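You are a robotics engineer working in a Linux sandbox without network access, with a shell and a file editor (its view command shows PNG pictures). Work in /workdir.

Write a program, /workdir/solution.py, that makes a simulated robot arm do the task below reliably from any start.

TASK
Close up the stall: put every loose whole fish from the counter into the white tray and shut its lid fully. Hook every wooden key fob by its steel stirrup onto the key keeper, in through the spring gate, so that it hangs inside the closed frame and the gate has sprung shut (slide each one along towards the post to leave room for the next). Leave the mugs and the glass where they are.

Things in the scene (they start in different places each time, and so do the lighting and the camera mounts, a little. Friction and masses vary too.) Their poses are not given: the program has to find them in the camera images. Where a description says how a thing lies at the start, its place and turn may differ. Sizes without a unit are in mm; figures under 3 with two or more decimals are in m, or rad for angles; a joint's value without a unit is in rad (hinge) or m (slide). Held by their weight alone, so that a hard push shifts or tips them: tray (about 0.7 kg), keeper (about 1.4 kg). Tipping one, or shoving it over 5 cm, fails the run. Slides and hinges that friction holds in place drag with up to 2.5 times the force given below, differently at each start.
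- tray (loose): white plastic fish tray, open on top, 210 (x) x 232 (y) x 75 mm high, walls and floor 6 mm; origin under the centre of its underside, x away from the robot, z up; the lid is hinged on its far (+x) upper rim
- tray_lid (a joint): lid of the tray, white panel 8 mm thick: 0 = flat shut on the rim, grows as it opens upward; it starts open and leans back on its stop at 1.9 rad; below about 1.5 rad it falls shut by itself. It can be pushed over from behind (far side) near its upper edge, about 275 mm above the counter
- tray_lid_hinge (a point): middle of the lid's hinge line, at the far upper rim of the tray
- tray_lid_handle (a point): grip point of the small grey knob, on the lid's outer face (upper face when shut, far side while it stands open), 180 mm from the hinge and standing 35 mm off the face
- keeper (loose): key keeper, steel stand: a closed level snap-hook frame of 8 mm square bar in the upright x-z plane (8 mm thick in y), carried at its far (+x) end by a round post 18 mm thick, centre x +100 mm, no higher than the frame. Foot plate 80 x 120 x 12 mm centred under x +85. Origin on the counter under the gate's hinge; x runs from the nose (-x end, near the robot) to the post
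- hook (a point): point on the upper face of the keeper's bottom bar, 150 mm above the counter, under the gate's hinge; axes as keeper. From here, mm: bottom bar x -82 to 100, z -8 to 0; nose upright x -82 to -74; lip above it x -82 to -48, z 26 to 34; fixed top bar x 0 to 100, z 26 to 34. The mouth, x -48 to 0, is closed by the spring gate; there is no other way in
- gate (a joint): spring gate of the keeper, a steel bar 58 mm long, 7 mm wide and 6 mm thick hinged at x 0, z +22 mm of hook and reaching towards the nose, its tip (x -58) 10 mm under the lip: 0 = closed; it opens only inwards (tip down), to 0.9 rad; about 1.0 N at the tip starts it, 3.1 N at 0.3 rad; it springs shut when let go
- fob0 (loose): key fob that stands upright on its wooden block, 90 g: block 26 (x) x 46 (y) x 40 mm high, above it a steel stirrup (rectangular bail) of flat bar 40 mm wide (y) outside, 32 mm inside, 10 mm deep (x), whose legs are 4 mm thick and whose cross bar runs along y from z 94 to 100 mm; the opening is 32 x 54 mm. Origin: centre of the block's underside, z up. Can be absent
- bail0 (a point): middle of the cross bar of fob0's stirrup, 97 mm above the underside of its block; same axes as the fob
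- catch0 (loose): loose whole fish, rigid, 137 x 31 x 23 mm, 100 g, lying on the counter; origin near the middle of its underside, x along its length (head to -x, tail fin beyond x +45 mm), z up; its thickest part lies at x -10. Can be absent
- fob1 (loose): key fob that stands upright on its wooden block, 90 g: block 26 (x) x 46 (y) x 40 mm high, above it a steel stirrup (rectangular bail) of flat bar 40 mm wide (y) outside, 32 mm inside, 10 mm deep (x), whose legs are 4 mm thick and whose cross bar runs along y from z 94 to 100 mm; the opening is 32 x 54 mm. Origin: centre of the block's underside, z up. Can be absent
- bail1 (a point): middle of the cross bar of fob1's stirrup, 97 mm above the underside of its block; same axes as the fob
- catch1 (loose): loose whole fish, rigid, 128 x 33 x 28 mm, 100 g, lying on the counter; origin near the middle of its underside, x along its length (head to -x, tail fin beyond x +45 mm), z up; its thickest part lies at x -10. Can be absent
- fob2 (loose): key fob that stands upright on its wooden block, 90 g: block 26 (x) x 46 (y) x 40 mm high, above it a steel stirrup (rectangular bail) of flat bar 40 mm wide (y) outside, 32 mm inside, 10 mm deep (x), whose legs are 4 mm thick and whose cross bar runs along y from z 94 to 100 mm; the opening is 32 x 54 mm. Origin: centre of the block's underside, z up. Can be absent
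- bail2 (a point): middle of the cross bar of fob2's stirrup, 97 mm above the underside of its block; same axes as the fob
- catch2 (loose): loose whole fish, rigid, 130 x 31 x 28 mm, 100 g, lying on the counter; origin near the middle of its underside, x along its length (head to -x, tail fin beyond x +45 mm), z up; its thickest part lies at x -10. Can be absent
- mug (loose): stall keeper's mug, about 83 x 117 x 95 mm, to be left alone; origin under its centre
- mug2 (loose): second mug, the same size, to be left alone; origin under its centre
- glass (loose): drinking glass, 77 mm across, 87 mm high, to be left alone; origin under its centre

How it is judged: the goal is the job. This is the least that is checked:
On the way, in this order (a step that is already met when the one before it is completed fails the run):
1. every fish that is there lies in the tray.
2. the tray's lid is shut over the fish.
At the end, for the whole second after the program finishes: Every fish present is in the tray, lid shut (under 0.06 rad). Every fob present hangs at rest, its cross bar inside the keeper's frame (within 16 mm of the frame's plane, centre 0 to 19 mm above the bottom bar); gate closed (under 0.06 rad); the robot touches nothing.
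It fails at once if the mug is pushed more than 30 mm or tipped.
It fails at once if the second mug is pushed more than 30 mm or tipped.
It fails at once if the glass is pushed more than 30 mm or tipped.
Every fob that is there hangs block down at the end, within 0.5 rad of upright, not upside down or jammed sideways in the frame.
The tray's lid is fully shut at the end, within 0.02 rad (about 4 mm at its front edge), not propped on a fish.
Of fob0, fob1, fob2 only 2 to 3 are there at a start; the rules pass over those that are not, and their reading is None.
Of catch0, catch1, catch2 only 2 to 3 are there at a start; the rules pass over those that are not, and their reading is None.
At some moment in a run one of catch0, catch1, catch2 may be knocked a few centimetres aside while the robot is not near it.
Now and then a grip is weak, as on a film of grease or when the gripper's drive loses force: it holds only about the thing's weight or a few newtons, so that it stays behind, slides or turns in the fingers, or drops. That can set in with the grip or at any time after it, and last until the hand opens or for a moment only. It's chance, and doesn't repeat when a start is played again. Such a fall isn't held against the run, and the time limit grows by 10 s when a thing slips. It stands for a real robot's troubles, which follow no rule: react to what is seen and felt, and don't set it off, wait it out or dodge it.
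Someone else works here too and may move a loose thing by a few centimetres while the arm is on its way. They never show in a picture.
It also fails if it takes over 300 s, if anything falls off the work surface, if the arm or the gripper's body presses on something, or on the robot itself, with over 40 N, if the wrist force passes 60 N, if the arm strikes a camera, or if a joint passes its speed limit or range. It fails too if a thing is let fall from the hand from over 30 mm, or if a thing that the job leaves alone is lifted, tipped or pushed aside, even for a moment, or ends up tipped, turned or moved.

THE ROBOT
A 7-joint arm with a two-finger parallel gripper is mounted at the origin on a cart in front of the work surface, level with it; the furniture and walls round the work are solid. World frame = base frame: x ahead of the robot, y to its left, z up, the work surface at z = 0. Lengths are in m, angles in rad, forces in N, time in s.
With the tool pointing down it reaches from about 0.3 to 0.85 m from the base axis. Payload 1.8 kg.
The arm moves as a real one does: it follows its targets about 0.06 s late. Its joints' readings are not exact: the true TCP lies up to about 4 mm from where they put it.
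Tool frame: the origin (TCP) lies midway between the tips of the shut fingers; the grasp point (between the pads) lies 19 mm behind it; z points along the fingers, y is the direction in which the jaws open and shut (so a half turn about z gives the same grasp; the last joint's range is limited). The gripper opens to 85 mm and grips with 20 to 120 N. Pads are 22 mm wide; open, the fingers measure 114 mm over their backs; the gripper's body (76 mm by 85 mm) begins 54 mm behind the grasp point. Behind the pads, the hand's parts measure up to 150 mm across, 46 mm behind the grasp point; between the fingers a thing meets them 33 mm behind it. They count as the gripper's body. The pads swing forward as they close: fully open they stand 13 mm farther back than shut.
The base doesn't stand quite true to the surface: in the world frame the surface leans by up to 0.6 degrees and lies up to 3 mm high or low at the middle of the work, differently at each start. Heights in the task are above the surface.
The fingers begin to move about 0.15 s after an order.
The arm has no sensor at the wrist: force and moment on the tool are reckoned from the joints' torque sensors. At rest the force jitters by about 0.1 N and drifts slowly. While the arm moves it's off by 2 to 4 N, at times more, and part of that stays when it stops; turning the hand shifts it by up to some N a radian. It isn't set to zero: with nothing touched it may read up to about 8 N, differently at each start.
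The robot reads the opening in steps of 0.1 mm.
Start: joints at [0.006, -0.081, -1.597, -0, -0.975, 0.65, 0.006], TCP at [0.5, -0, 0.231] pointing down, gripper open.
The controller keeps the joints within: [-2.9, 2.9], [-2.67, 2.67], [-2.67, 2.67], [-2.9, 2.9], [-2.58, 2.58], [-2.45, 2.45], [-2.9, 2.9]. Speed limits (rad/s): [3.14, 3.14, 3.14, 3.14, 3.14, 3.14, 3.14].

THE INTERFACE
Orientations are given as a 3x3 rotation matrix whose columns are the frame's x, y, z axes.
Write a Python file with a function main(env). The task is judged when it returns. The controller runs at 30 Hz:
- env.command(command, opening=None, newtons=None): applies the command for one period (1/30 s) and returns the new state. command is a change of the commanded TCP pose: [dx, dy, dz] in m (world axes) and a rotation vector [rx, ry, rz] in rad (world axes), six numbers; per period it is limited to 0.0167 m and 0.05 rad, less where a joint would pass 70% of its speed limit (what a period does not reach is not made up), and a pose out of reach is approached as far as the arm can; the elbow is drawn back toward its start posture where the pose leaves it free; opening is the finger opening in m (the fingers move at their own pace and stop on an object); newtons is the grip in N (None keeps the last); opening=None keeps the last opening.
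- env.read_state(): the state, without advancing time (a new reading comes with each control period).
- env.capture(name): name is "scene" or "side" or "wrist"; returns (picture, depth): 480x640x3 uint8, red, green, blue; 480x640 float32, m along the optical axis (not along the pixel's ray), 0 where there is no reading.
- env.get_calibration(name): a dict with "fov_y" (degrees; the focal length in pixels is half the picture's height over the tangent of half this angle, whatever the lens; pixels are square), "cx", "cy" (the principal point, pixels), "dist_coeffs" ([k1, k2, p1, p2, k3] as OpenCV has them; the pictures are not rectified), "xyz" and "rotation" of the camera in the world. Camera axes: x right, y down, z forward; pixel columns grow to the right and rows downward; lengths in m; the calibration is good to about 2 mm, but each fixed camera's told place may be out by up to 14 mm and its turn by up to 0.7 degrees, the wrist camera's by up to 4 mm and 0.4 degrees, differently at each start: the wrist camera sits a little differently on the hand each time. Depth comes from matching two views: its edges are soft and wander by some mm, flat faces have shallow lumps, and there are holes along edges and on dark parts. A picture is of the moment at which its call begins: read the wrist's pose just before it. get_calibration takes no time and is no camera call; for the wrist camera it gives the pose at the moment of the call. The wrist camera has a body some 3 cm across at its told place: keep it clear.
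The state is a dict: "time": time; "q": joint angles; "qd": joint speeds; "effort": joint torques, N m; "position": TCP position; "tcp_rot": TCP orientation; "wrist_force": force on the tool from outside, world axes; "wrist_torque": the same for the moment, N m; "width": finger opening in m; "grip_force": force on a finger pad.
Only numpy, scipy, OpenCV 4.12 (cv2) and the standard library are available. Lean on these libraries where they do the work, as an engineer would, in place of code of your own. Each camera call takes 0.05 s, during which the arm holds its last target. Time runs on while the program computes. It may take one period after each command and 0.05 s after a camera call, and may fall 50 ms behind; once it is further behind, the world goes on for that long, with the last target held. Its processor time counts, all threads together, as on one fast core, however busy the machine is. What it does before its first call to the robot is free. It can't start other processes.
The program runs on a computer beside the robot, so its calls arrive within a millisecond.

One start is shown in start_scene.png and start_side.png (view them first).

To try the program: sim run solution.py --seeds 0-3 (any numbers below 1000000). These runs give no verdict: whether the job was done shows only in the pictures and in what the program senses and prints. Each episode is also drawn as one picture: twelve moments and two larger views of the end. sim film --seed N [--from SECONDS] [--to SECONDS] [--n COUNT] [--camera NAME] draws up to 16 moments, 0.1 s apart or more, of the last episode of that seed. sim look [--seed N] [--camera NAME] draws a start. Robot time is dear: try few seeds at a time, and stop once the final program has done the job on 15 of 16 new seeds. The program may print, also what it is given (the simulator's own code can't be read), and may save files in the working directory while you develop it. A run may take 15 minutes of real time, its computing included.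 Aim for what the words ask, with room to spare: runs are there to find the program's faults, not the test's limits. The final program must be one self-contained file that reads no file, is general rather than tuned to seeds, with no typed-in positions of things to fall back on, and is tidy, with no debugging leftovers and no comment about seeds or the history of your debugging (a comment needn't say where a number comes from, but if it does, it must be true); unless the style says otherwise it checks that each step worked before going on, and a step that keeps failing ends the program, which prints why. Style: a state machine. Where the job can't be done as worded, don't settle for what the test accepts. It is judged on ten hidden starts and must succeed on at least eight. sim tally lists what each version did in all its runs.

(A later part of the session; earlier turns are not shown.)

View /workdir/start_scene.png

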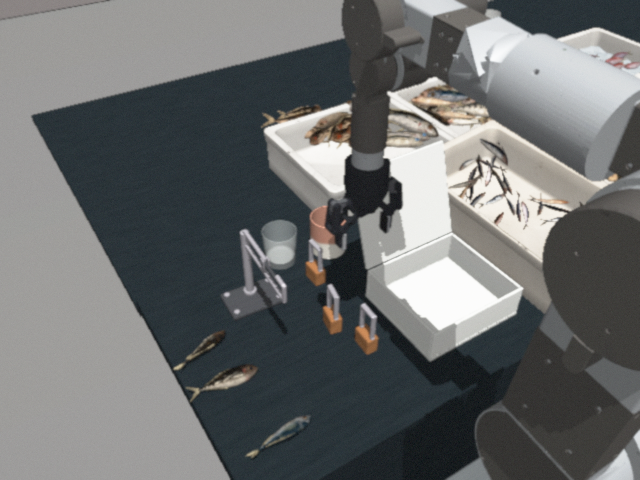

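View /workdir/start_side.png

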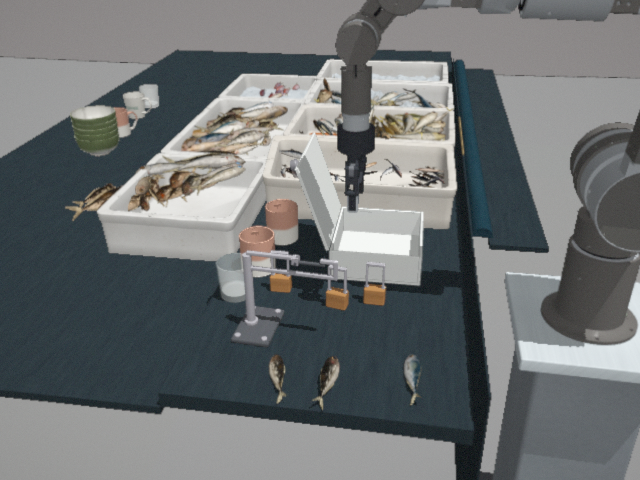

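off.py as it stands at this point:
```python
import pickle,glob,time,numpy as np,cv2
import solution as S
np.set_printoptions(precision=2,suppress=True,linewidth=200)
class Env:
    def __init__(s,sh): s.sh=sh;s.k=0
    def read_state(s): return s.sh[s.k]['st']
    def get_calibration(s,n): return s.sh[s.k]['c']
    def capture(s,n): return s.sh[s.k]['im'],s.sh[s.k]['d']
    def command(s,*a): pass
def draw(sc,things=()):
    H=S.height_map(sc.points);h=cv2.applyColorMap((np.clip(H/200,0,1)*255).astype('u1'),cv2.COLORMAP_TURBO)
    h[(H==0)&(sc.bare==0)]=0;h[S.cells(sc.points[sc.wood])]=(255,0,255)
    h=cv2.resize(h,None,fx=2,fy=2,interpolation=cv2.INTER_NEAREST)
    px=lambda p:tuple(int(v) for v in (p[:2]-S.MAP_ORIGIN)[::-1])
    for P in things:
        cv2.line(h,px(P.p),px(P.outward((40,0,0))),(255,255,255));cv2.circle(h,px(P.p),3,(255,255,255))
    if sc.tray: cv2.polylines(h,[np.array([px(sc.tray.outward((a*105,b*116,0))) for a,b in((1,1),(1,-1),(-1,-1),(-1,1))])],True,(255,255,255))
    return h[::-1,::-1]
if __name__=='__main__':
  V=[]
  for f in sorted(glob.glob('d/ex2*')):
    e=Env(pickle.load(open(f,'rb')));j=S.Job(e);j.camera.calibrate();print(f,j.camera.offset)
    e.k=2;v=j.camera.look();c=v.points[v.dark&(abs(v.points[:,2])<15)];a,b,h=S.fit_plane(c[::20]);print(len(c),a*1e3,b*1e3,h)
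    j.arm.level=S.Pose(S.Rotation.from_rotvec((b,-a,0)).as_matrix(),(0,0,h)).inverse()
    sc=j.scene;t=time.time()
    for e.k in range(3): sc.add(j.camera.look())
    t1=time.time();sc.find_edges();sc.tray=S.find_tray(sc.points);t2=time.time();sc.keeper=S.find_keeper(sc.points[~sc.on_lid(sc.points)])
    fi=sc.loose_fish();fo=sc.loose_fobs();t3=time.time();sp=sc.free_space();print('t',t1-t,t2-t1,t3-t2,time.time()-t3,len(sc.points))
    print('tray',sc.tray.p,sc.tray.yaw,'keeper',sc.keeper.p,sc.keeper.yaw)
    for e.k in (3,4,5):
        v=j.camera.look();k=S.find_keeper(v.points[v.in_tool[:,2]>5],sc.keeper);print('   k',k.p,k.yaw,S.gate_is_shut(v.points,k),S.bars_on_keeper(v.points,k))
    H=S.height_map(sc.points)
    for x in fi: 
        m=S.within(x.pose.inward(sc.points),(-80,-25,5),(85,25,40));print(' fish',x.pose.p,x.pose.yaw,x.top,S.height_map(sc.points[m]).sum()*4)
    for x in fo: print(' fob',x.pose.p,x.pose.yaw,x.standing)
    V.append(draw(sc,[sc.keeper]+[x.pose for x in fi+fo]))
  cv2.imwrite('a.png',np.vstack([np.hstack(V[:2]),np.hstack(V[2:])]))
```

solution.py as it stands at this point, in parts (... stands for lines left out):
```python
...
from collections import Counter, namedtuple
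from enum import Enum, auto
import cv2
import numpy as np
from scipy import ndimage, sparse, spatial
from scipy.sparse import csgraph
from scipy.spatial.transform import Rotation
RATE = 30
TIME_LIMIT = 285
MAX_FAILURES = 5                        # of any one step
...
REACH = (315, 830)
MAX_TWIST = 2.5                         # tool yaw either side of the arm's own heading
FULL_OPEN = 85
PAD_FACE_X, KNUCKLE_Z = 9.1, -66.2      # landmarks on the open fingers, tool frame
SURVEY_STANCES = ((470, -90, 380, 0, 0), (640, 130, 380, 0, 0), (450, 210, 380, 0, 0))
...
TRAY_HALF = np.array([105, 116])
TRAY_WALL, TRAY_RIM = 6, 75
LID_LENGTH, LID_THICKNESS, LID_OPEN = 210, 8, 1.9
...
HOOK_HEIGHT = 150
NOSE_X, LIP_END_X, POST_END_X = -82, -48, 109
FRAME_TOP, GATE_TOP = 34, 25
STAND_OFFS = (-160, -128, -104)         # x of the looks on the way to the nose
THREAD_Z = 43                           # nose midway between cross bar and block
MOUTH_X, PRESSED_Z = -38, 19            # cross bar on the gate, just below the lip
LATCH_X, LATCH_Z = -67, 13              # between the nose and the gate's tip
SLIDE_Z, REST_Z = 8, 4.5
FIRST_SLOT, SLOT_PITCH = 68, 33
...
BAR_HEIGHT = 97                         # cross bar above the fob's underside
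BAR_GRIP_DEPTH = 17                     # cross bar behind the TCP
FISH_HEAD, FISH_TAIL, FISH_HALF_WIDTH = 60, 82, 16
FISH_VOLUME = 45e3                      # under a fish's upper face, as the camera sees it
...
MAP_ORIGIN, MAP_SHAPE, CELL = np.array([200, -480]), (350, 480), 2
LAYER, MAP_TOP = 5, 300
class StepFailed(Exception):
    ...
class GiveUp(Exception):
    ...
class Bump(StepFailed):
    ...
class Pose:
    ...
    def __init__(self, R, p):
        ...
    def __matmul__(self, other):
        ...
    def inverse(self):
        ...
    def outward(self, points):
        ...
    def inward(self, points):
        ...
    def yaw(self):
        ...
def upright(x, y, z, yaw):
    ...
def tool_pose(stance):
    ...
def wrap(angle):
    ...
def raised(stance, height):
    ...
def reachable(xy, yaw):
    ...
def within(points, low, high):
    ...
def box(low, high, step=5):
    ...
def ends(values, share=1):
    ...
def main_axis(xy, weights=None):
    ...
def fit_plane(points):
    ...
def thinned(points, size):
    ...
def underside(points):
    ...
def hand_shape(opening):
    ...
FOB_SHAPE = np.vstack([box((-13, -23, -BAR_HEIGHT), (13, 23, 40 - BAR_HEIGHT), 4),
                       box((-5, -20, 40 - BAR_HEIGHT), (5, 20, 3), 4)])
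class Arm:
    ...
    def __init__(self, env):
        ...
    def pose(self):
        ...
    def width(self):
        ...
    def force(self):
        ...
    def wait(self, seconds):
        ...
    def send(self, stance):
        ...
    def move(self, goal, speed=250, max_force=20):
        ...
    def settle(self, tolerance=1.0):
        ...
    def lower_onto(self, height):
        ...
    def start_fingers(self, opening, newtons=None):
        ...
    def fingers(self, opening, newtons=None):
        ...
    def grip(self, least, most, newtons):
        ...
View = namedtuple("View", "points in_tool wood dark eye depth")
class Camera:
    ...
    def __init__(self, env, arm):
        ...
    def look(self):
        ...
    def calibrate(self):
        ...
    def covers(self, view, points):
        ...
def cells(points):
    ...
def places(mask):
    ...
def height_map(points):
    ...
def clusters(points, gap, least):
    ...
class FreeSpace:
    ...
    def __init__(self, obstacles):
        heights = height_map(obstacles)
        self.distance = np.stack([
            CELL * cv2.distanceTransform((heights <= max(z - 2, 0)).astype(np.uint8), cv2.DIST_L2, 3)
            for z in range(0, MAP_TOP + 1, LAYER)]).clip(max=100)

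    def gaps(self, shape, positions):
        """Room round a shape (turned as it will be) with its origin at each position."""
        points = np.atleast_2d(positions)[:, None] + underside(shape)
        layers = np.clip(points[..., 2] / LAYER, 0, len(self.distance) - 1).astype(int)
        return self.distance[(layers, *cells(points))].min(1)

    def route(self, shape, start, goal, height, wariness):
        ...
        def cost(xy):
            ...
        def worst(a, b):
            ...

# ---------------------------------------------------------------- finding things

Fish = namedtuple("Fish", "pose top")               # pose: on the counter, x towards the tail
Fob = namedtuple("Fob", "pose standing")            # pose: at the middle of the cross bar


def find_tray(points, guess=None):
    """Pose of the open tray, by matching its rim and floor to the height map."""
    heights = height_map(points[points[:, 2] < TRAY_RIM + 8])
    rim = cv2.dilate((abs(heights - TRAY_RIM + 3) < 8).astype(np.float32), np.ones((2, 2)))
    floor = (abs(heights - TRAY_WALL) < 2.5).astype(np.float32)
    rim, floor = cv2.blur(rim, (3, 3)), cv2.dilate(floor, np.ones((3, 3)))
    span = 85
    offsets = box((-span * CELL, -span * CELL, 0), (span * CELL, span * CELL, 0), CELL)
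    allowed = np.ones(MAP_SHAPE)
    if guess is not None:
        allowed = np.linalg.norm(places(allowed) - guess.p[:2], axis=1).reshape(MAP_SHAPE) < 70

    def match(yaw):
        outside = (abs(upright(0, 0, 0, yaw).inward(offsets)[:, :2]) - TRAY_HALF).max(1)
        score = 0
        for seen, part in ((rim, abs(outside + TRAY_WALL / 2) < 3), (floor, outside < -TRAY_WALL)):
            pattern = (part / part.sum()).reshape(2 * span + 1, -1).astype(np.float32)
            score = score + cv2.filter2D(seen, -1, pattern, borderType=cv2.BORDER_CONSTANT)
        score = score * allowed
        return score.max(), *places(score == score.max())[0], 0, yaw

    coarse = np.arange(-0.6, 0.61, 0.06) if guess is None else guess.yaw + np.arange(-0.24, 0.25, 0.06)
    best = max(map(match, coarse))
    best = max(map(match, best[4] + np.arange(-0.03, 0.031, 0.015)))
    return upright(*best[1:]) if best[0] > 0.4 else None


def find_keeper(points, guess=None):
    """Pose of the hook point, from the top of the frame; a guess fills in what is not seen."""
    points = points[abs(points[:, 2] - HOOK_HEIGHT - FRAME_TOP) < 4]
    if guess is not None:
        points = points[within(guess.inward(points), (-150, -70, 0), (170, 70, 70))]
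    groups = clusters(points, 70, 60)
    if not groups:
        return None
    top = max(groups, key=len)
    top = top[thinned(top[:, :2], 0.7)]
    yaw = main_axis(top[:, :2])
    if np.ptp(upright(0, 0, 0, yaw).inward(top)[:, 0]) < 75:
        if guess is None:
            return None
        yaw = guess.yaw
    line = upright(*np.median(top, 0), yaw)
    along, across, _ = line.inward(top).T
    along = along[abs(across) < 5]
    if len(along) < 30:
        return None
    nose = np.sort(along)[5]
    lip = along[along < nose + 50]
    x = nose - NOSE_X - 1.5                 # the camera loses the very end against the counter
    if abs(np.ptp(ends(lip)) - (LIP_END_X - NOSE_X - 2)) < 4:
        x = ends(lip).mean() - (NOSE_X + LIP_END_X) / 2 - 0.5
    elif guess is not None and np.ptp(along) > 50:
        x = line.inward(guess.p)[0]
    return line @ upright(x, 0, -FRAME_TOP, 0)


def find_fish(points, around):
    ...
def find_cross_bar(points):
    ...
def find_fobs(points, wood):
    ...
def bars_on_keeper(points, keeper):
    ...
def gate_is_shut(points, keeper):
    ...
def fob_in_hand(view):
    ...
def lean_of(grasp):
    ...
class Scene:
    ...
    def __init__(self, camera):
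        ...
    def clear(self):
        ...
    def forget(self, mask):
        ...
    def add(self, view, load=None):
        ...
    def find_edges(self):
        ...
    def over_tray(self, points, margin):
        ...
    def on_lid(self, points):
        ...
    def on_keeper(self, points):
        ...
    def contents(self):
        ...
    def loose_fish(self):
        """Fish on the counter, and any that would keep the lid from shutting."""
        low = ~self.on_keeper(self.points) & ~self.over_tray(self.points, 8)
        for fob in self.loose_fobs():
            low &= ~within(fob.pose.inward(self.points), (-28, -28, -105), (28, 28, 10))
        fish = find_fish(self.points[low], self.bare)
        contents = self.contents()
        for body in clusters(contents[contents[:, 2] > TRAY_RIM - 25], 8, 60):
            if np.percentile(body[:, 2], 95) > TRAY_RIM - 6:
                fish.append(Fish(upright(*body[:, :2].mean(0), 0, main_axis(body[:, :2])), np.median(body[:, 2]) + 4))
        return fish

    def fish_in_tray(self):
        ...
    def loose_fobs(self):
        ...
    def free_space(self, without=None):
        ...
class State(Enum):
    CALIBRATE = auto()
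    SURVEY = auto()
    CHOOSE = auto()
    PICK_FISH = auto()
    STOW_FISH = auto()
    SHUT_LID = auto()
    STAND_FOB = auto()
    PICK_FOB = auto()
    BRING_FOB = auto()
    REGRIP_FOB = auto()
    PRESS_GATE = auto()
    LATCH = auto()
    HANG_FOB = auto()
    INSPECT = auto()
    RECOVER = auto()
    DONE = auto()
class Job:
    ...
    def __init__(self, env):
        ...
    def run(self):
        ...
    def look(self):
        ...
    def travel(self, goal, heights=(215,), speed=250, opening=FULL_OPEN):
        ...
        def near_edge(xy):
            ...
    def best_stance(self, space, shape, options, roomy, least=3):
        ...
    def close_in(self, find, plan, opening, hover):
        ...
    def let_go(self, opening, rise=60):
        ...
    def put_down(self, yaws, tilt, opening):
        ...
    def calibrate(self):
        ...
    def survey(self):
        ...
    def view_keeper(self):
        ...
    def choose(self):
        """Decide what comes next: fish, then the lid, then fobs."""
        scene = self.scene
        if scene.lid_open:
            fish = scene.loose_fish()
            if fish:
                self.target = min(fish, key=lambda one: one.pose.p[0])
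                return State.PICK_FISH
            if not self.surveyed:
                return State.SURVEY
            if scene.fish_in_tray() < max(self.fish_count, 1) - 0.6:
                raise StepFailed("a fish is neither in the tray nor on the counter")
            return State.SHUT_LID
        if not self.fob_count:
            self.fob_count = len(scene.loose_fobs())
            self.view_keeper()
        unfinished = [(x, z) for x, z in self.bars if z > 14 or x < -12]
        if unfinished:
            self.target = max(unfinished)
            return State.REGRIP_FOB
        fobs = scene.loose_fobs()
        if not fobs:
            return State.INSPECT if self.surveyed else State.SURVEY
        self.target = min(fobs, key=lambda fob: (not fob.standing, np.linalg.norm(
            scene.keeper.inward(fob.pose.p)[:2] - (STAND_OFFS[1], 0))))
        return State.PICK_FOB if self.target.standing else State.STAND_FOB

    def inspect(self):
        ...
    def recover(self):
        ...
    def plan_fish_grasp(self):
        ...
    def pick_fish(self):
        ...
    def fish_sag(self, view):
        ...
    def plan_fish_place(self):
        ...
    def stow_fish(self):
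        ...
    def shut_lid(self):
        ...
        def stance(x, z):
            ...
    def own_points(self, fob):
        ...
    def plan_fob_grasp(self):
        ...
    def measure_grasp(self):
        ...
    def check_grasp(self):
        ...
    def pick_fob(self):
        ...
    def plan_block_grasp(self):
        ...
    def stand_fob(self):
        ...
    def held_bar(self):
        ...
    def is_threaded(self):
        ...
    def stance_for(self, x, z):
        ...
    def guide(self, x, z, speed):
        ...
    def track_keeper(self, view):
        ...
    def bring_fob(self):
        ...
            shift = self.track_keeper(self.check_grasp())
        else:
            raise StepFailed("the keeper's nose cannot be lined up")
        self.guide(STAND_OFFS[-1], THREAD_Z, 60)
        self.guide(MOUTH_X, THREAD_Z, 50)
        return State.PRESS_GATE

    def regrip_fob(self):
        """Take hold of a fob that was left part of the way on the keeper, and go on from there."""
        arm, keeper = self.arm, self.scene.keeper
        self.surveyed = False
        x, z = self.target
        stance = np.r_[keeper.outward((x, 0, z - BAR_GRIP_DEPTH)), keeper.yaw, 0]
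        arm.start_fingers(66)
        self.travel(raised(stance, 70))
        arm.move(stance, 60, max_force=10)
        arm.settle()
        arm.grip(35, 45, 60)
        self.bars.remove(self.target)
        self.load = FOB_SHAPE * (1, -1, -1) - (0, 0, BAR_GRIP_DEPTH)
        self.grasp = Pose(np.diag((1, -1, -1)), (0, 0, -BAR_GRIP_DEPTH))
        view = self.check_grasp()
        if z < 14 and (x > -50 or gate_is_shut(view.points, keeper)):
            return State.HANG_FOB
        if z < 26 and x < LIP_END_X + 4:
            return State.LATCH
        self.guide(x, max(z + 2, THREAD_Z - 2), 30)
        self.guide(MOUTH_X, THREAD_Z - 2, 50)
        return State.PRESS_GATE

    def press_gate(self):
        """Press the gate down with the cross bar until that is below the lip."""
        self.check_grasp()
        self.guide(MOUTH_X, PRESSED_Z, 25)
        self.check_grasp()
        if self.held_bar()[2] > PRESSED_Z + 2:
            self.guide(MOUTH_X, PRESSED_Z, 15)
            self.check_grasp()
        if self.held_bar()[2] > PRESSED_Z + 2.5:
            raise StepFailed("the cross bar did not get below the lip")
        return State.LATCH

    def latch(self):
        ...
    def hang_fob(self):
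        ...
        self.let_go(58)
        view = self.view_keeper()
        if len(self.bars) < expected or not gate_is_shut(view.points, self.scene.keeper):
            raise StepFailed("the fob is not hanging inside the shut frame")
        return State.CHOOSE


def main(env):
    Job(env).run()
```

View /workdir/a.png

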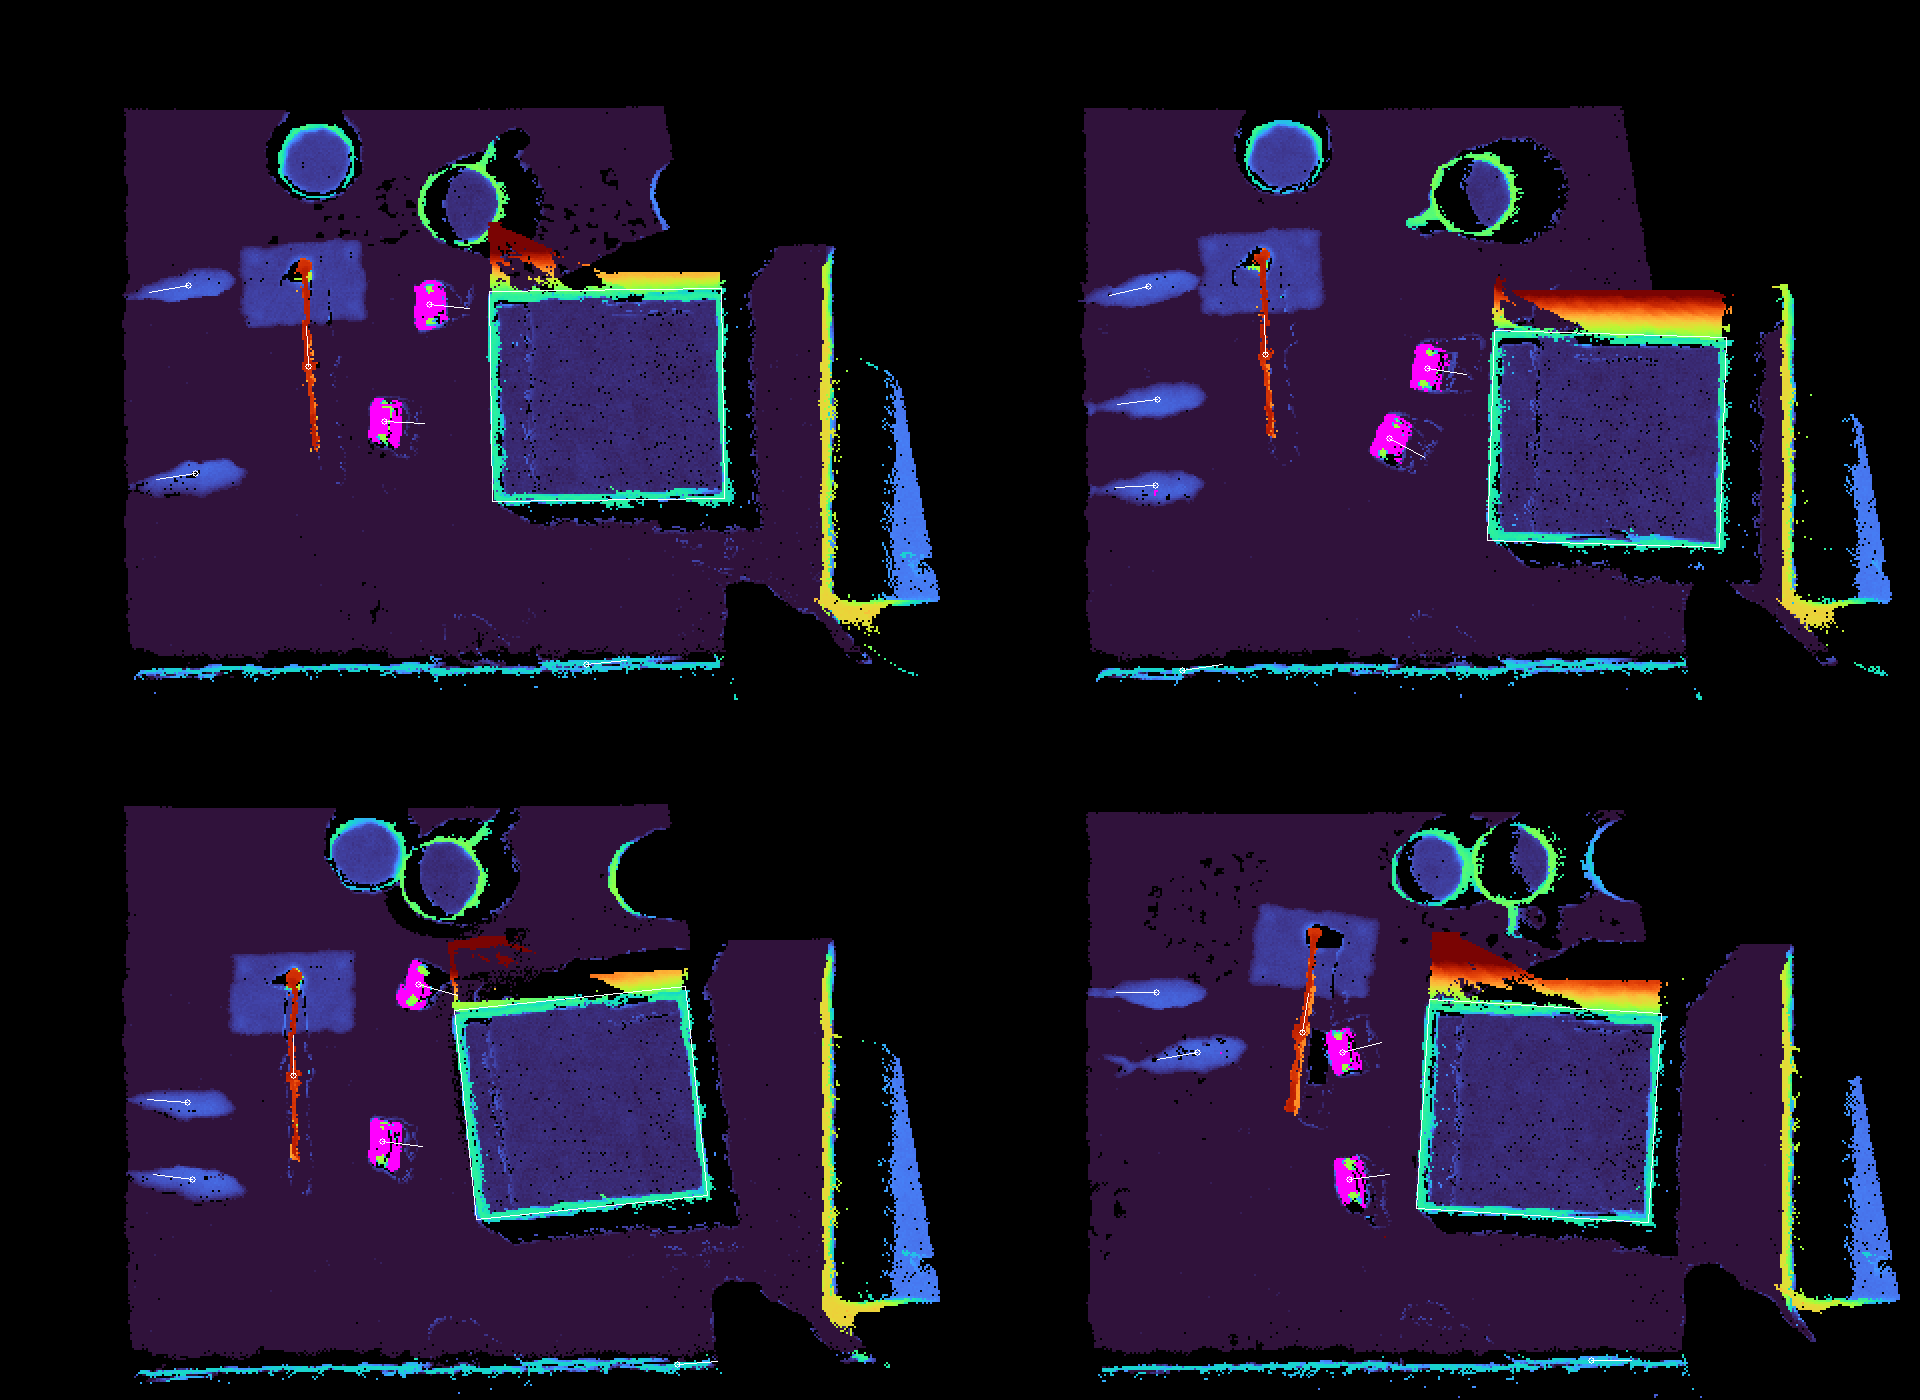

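```bash
cd /workdir; cat > ed.py <<'E'
import re
class Ed:
    def __init__(s): s.t=open('/workdir/solution.py').read()
    def r(s,a,b):
        assert s.t.count(a)==1,(s.t.count(a),a); s.t=s.t.replace(a,b)
    def between(s,a,b,new):
        i=s.t.index(a);j=s.t.index(b,i+1);s.t=s.t[:i]+new+s.t[j:]
    def w(s): open('/workdir/solution.py','w').write(s.t)
E
python3 - <<'E'
from ed import *
e=Ed()
e.between('def find_tray(','def find_keeper(','''def find_tray(points, guess=None):
    """Pose of the open tray, from the lines of its rim; its floor gives the first guess."""
    heights = height_map(points)
    if guess is None:
        floor = cv2.blur((abs(heights - TRAY_WALL) < 2.5).astype(np.float32), (95, 105))
        guess = upright(*places(floor == floor.max())[0], 0, 0)
    rim = places(abs(heights - TRAY_RIM + 2) < 7)
    rim = np.c_[rim, np.zeros(len(rim))]
    rim = rim[np.all(abs(guess.inward(rim)[:, :2]) < TRAY_HALF + 60, axis=1)]
    shifts, best = np.arange(-55, 56), (0, None)
    for turn in np.arange(-0.4, 0.41, 0.01):
        frame = guess @ upright(0, 0, 0, turn)
        local, score, centre = frame.inward(rim), 0, []
        for axis, half in enumerate(TRAY_HALF - TRAY_WALL // 2):
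            counts = np.bincount((local[:, axis] + 300).round().astype(int), minlength=600)
            lines = ndimage.gaussian_filter1d(counts.astype(float), 2)
            fit = lines[300 - half + shifts] + lines[300 + half + shifts]
            score += fit.max()
            centre.append(shifts[fit.argmax()] if fit.max() > 12 else 0)
        if score > max(best[0], 30):
            best = score, frame @ upright(*centre, 0, 0)
    return best[1]


''')
e.between('        self.distance = np.stack([','\n    def gaps','''        self.distance = np.empty((MAP_TOP // LAYER + 1, *MAP_SHAPE), np.uint8)
        for k, layer in enumerate(self.distance):
            free = (heights <= max(k * LAYER - 2, 0)).view(np.uint8)
            cv2.convertScaleAbs(cv2.min(cv2.distanceTransform(free, cv2.DIST_L2, 3), 50), layer, CELL)
''')
e.r("return self.distance[(layers, *cells(points))].min(1)","return self.distance[(layers, *cells(points))].min(1).astype(float)")
e.r("fish = find_fish(self.points[low], self.bare)","fish = [one for one in find_fish(self.points[low], self.bare) if self.inland[cells(one.pose.p)] > 5]")
e.r('''key=lambda fob: (not fob.standing, np.linalg.norm(
            scene.keeper.inward(fob.pose.p)[:2] - (STAND_OFFS[1], 0))))''','''key=lambda fob: (not fob.standing, abs(scene.keeper.inward(fob.pose.p)[1])))''')
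e.r("def main(env):\n","def main(env):\n    cv2.setNumThreads(1)\n")
e.w()
E
sed -i 's/^import solution as S/import solution as S;cv2.setNumThreads(1)/' off.py; OPENBLAS_NUM_THREADS=1 python3 off.py | grep -v '  k'
cat > tail.py <<'E'


# ---- development harness
import pickle,os,traceback
np.set_printoptions(precision=2,suppress=True,linewidth=200)
class Rec:
    def __init__(s,env): s.e=env;s.shots=[];s.log=[];s.state=''
    def __getattr__(s,n): return getattr(s.e,n)
    def command(s,*a):
        r=s.e.command(*a);s.log.append((r['time'],*r['position'],*r['wrist_force'],r['width'],r['grip_force'],*r['q']));HOOK(s,r);return r
    def capture(s,n):
        st=s.e.read_state();c=s.e.get_calibration(n);im,d=s.e.capture(n)
        j=s.job;s.shots.append(dict(n=n,st=st,c=c,im=im,d=d,state=s.state,level=(j.arm.level.R,j.arm.level.p),off=j.camera.offset.copy(),keeper=j.scene.keeper and (j.scene.keeper.R,j.scene.keeper.p),tray=j.scene.tray and (j.scene.tray.R,j.scene.tray.p)));return im,d
def HOOK(s,r): pass
def SETUP(job,rec): pass
def main(env):
    cv2.setNumThreads(1)
    rec=Rec(env);job=Job(rec);rec.job=job;tag=int(env.get_calibration('side')['xyz'][0]*1e5);print('tag',tag)
    def wrapm(name):
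        f=getattr(job,name)
        def g():
            rec.state=name;t=env.read_state()['time'];k=len(rec.shots);r=f();x=''
            if name=='choose' and hasattr(job.target,'pose'): x=(job.target.pose.p,round(float(job.target[1]),1))
            if name in('pick_fish','pick_fob'): x=(job.arm.stance,round(job.arm.width(),1),job.grasp and job.grasp.p)
            if name=='stow_fish': x=round(job.scene.fish_in_tray(),2)
            if name in('bring_fob','press_gate','latch','regrip_fob'): x=(job.held_bar(),job.grasp.p,round(lean_of(job.grasp),3),job.scene.keeper.p,round(job.scene.keeper.yaw,3))
            if name in('hang_fob','inspect'): x=(np.array(job.bars).ravel(),job.scene.keeper.p)
            print('%.1f #%d %s'%(t,k,name),*(x if isinstance(x,tuple) else (x,)));return r
        setattr(job,name,g)
    for st in State:
        if st is not State.DONE: wrapm(st.name.lower())
    SETUP(job,rec)
    try: job.run()
    except Exception: print(traceback.format_exc())
    finally: pickle.dump((rec.shots,np.array(rec.log)),open('d/r_%d.pkl'%tag,'wb'))
E
cat > dev.sh <<'E'
cat solution.py tail.py $2 > dev.py; sim run dev.py --seeds $1
E
time sh dev.sh 2
```

```text
d/ex2_33440.pkl [ 2.59  0.41 -3.21]
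104557 12.861696669504989 3.4698927009841967 -8.155406921482646
t 0.41121745109558105 0.05030345916748047 0.21950888633728027 0.5484158992767334 109943
tray [ 502.87 -127.94    0.  ] 0.010000000000000342 keeper [533.34 171.47 148.35] 0.054198799149199964
 fish [426.2  284.07   0.  ] 1.7118693702320118 24.163967 42097.895
 fish [614.69 291.35   0.  ] 1.7431613965578643 23.798481 53282.91
 fob [478.56  95.65  95.49] -1.633066106887076 True
 fob [595.17  50.07  95.39] -1.6725812825621733 True
d/ex2_34827.pkl [ 1.97  1.41 -3.9 ]
113560 -4.80044868499507 1.3994872865032357 5.958274564852364
t 0.28835368156433105 0.034162282943725586 0.14679193496704102 0.5219156742095947 117029
tray [ 459.44 -168.09    0.  ] -0.0399999999999997 keeper [545.01 174.32 148.82] 0.03738374962245678
 fish [414.34 284.18   0.  ] 1.6263995074459148 22.93925 38797.08
 fish [500.43 282.66   0.  ] 1.6821322725208225 24.004519 44483.94
 fish [613.35 291.85   0.  ] 1.784470489378895 23.22839 60031.766
 fob [461.4   50.5   95.64] -2.0566624479893627 True
 fob [531.23  12.92  96.1 ] -1.711971228486568 True
d/ex2_36738.pkl [ 0.42 -2.44 -1.8 ]
99289 -5.514924921489797 -1.1913161606228184 4.373953770266635
t 0.27924609184265137 0.033156394958496094 0.15146565437316895 0.553124189376831 112160
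tray [ 495.38 -101.68    0.  ] 0.12000000000000043 keeper [524.12 186.15 148.74] 0.004472084907232572
 fish [420.73 287.3    0.  ] 1.4474713096347265 24.771166 43794.28
 fish [497.86 292.98   0.  ] 1.510416400084102 23.229158 36144.36
 fob [458.12  97.25  96.18] -1.6861426695015964 True
 fob [615.5   61.42  95.16] -1.8516169367908446 True
d/ex2_36740.pkl [ 5.25  1.18 -0.26]
94879 4.32388284974627 5.262683488214537 1.1553319881941677
t 0.28999781608581543 0.032839059829711914 0.15937566757202148 0.530296802520752 112561
tray [487.69 -99.34   0.  ] -0.049999999999999704 keeper [567.15 137.84 147.44] -0.1478013955535891
 fish [547.6  242.99   0.  ] 1.7395508317681492 24.296577 46936.9
 fish [607.29 283.02   0.  ] 1.5578756675965204 24.144463 40954.223
 fob [420.94  90.29  95.09] -1.4578599254816993 True
 fob [547.82  97.87  95.68] -1.337218449915503 True
seed 2: stopped at 227.24 s: the program stopped with an error, or used up its computing time (227.24 s, 21.74 s of it while the program computed)
  peaks (forces smoothed over 0.04 s; joint_speed as a share of its limit): {'wrist_N': 54.24, 'joint_speed': 0.45}; upsets: ['catch0 was moved 19 mm at 29.2 s', 'catch2 knocked at 58.8 s']
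  printed:
    Traceback (most recent call last):
      File "/workdir/dev.py", line 1247, in main
        finally: pickle.dump((rec.shots,np.array(rec.log)),open('d/r_%d.pkl'%tag,'wb'))
                 ~~~~~~~~~~~^^^^^^^^^^^^^^^^^^^^^^^^^^^^^^^^^^^^^^^^^^^^^^^^^^^^^^^^^^^
    OSError: [Errno 27] File too large
    tag 36657
    1 s, CALIBRATE: the arm did not get to its target
    4.7 #2 calibrate 
    6.0 #5 survey 
    9.6 #8 choose [403.71 288.     0.  ] 22.0
    10 s, PICK_FISH: the hand met something with 23 N
    16 s, RECOVER: the hand met something with 22 N
    17 s, RECOVER: the hand met something with 22 N
    18 s, RECOVER: the hand met something with 22 N
    19 s, RECOVER: the hand met something with 22 N
    19.5 #8 recover 
    20.5 #8 survey 
    26.1 #11 choose [404.73 288.11   0.  ] 23.9
    26.2 #11 pick_fish [407.24 285.86  49.    -1.54   0.  ] 27.3 None
    32.9 #13 stow_fish 0.83
    48.0 #15 choose [524.35 273.02   0.  ] 23.1
    48.0 #15 pick_fish [525.3  270.32  51.25   1.7    0.25] 25.9 None
    64.8 #20 stow_fish 1.8
    82.6 #22 choose [618.21 295.31   0.  ] 22.6
    83 s, PICK_FISH: the thing's place does not settle
    91.5 #26 recover 
    92.6 #26 survey 
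    98.0 #29 choose [618.25 288.1    0.  ] 21.8
    98.1 #29 pick_fish [620.85 290.72  49.    -1.19   0.  ] 24.9 None
    108.1 #31 stow_fish 2.49
    120.5 #33 choose [620.85 290.72   0.  ] 21.7
    120.6 #33 survey 
    126.2 #36 choose [ 238.18 -143.53    0.  ] 60.1
    126 s, PICK_FISH: there is no room for the hand round the fish
    126.7 #36 recover 
    127.7 #36 survey 
    131.5 #39 choose [ 238.18 -143.53    0.  ] 60.1
    131.6 #39 shut_lid 
    137.4 #41 survey 
    141.8 #44 choose [425.3   57.67  94.78] 1.0
    143.2 #45 pick_fob [467.36  -9.6   99.08  -1.72   0.  ] 38.4 [ -0.72   0.   -17.21]
    150.3 #48 bring_fob [-38.02   0.13  42.85] [ -0.66   0.   -17.29] 0.005 [510.93 140.98 147.77] -0.057
    158.1 #51 press_gate [-37.83   0.29  19.25] [ -0.71   0.   -17.24] 0.007 [510.93 140.98 147.77] -0.057
    159.8 #53 latch [-67.22   0.09  12.87] [ -0.75   0.   -17.26] 0.006 [510.93 140.98 147.77] -0.057
    161.5 #54 hang_fob [65.13  3.27] [513.43 138.43 147.5 ]
    168.1 #56 choose [424.28  56.55  94.73] 1.0
    168.1 #56 pick_fob [424.53  56.68  99.87  -1.31  -0.2 ] 38.4 [ -0.02   0.   -17.25]
    173.8 #58 bring_fob [-38.03   0.1   42.84] [ -0.33   0.   -17.33] -0.173 [511.42 139.97 148.09] -0.076
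    183.0 #61 press_gate [-37.39   0.39  19.45] [ -0.27   0.   -17.35] -0.174 [511.42 139.97 148.09] -0.076
    184.6 #63 latch [-67.25   0.09  12.79] [ -0.27   0.   -17.35] -0.17 [511.42 139.97 148.09] -0.076
    186.2 #64 hang_fob [31.72  3.19 66.02  3.19] [512.73 138.56 147.55]
    192.2 #66 choose [605.35   3.51  94.65] 1.0
    192.2 #66 pick_fob [604.25  -1.99  99.26   1.4    0.2 ] 38.4 [  0.86   0.   -17.65]
    199.5 #69 bring_fob [-38.02   0.14  42.86] [  0.78   0.   -17.7 ] 0.213 [511.59 140.86 147.7 ] -0.057
    209.3 #72 press_gate [-37.85  -0.24  19.11] [  0.8    0.   -17.67] 0.217 [511.59 140.86 147.7 ] -0.057
    211.0 #74 latch [-67.18   0.14  12.89] [  0.71   0.   -17.71] 0.218 [511.59 140.86 147.7 ] -0.057
    212.6 #75 hang_fob [ 0.52  3.29 30.18  3.3  64.63  3.3 ] [513.99 138.12 147.48]
    218.2 #77 choose [604.82   1.33  93.92] 1.0
    218.3 #77 survey 
    224.6 #81 choose [604.82   1.33  93.92] 1.0
    224.6 #81 inspect [ 1.17  3.2  29.46  3.28 65.01  3.1 ] [513.98 138.29 147.52]
    Done: 3 fish under the shut lid, 3 fobs on the keeper.
seed 2 drawn, picture: /workdir/pics/film_10_2.png
1 run

real	12m51.638s
user	0m0.080s
sys	0m0.018s
```

View /workdir/pics/film_10_2.png

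```bash
cd /workdir; ls -la d; time sim film --seed 2 --from 0 --to 20 --n 16 --camera side
```

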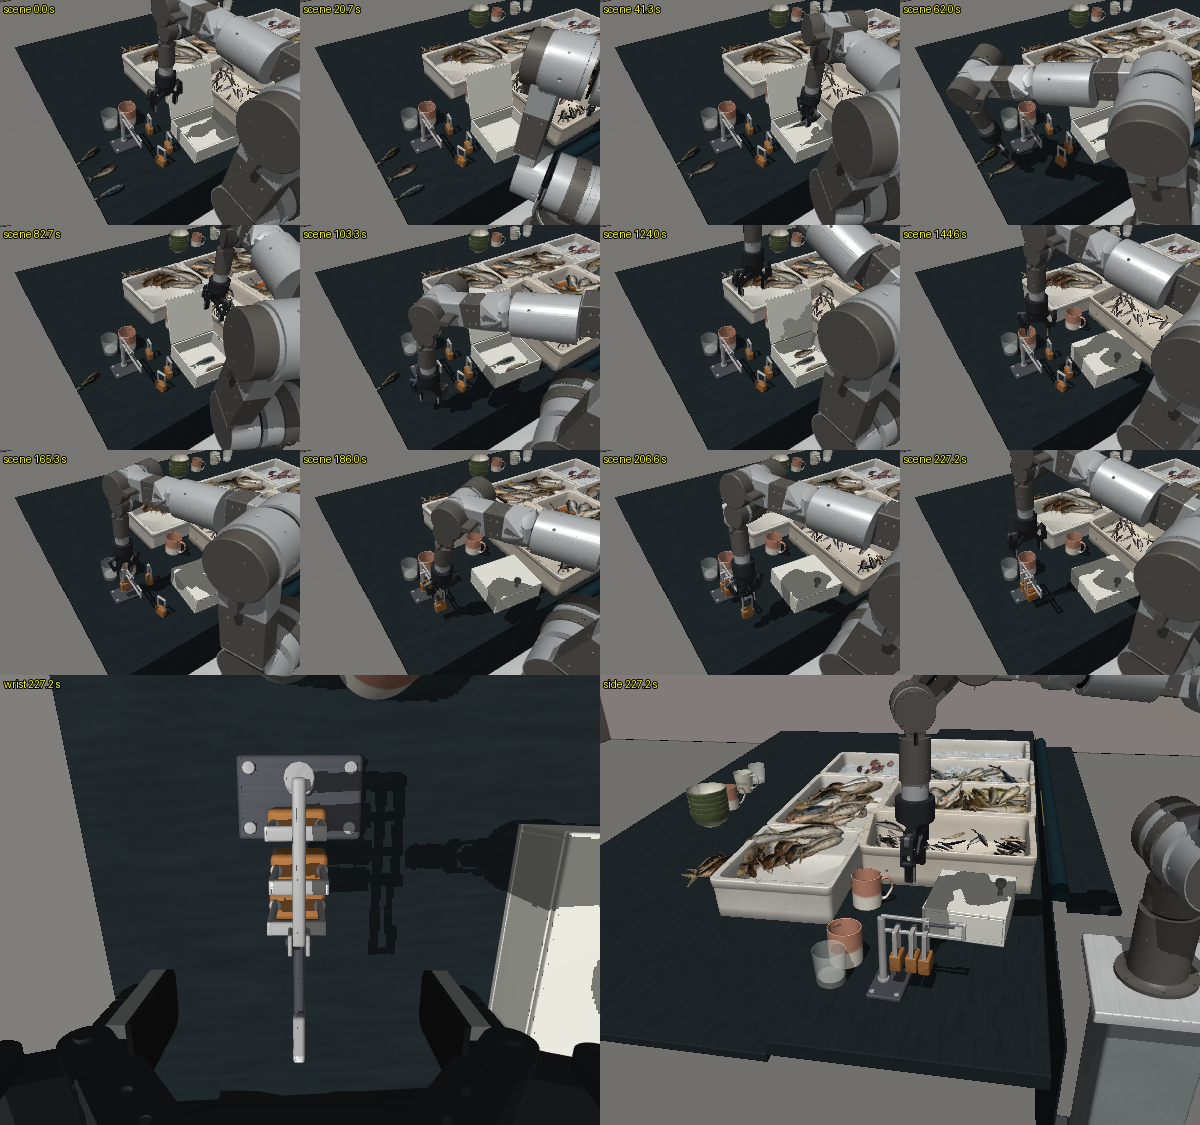

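```text
total 181112
drwxr-xr-x 2 agent agent     4096 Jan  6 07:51 .
drwxr-xr-x 4 agent agent     4096 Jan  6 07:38 ..
-rw-r--r-- 1 agent agent 40876098 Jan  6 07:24 ex1_202730.pkl
-rw-r--r-- 1 agent agent 19362527 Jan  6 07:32 ex2_33440.pkl
-rw-r--r-- 1 agent agent 19362527 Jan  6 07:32 ex2_34827.pkl
-rw-r--r-- 1 agent agent 19362527 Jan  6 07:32 ex2_36738.pkl
-rw-r--r-- 1 agent agent 19362527 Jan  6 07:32 ex2_36740.pkl
-rw-r--r-- 1 agent agent 67108864 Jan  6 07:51 r_36657.pkl
picture: /workdir/pics/part_0_2.png

real	0m10.378s
user	0m0.037s
sys	0m0.000s
```

View /workdir/pics/part_0_2.png

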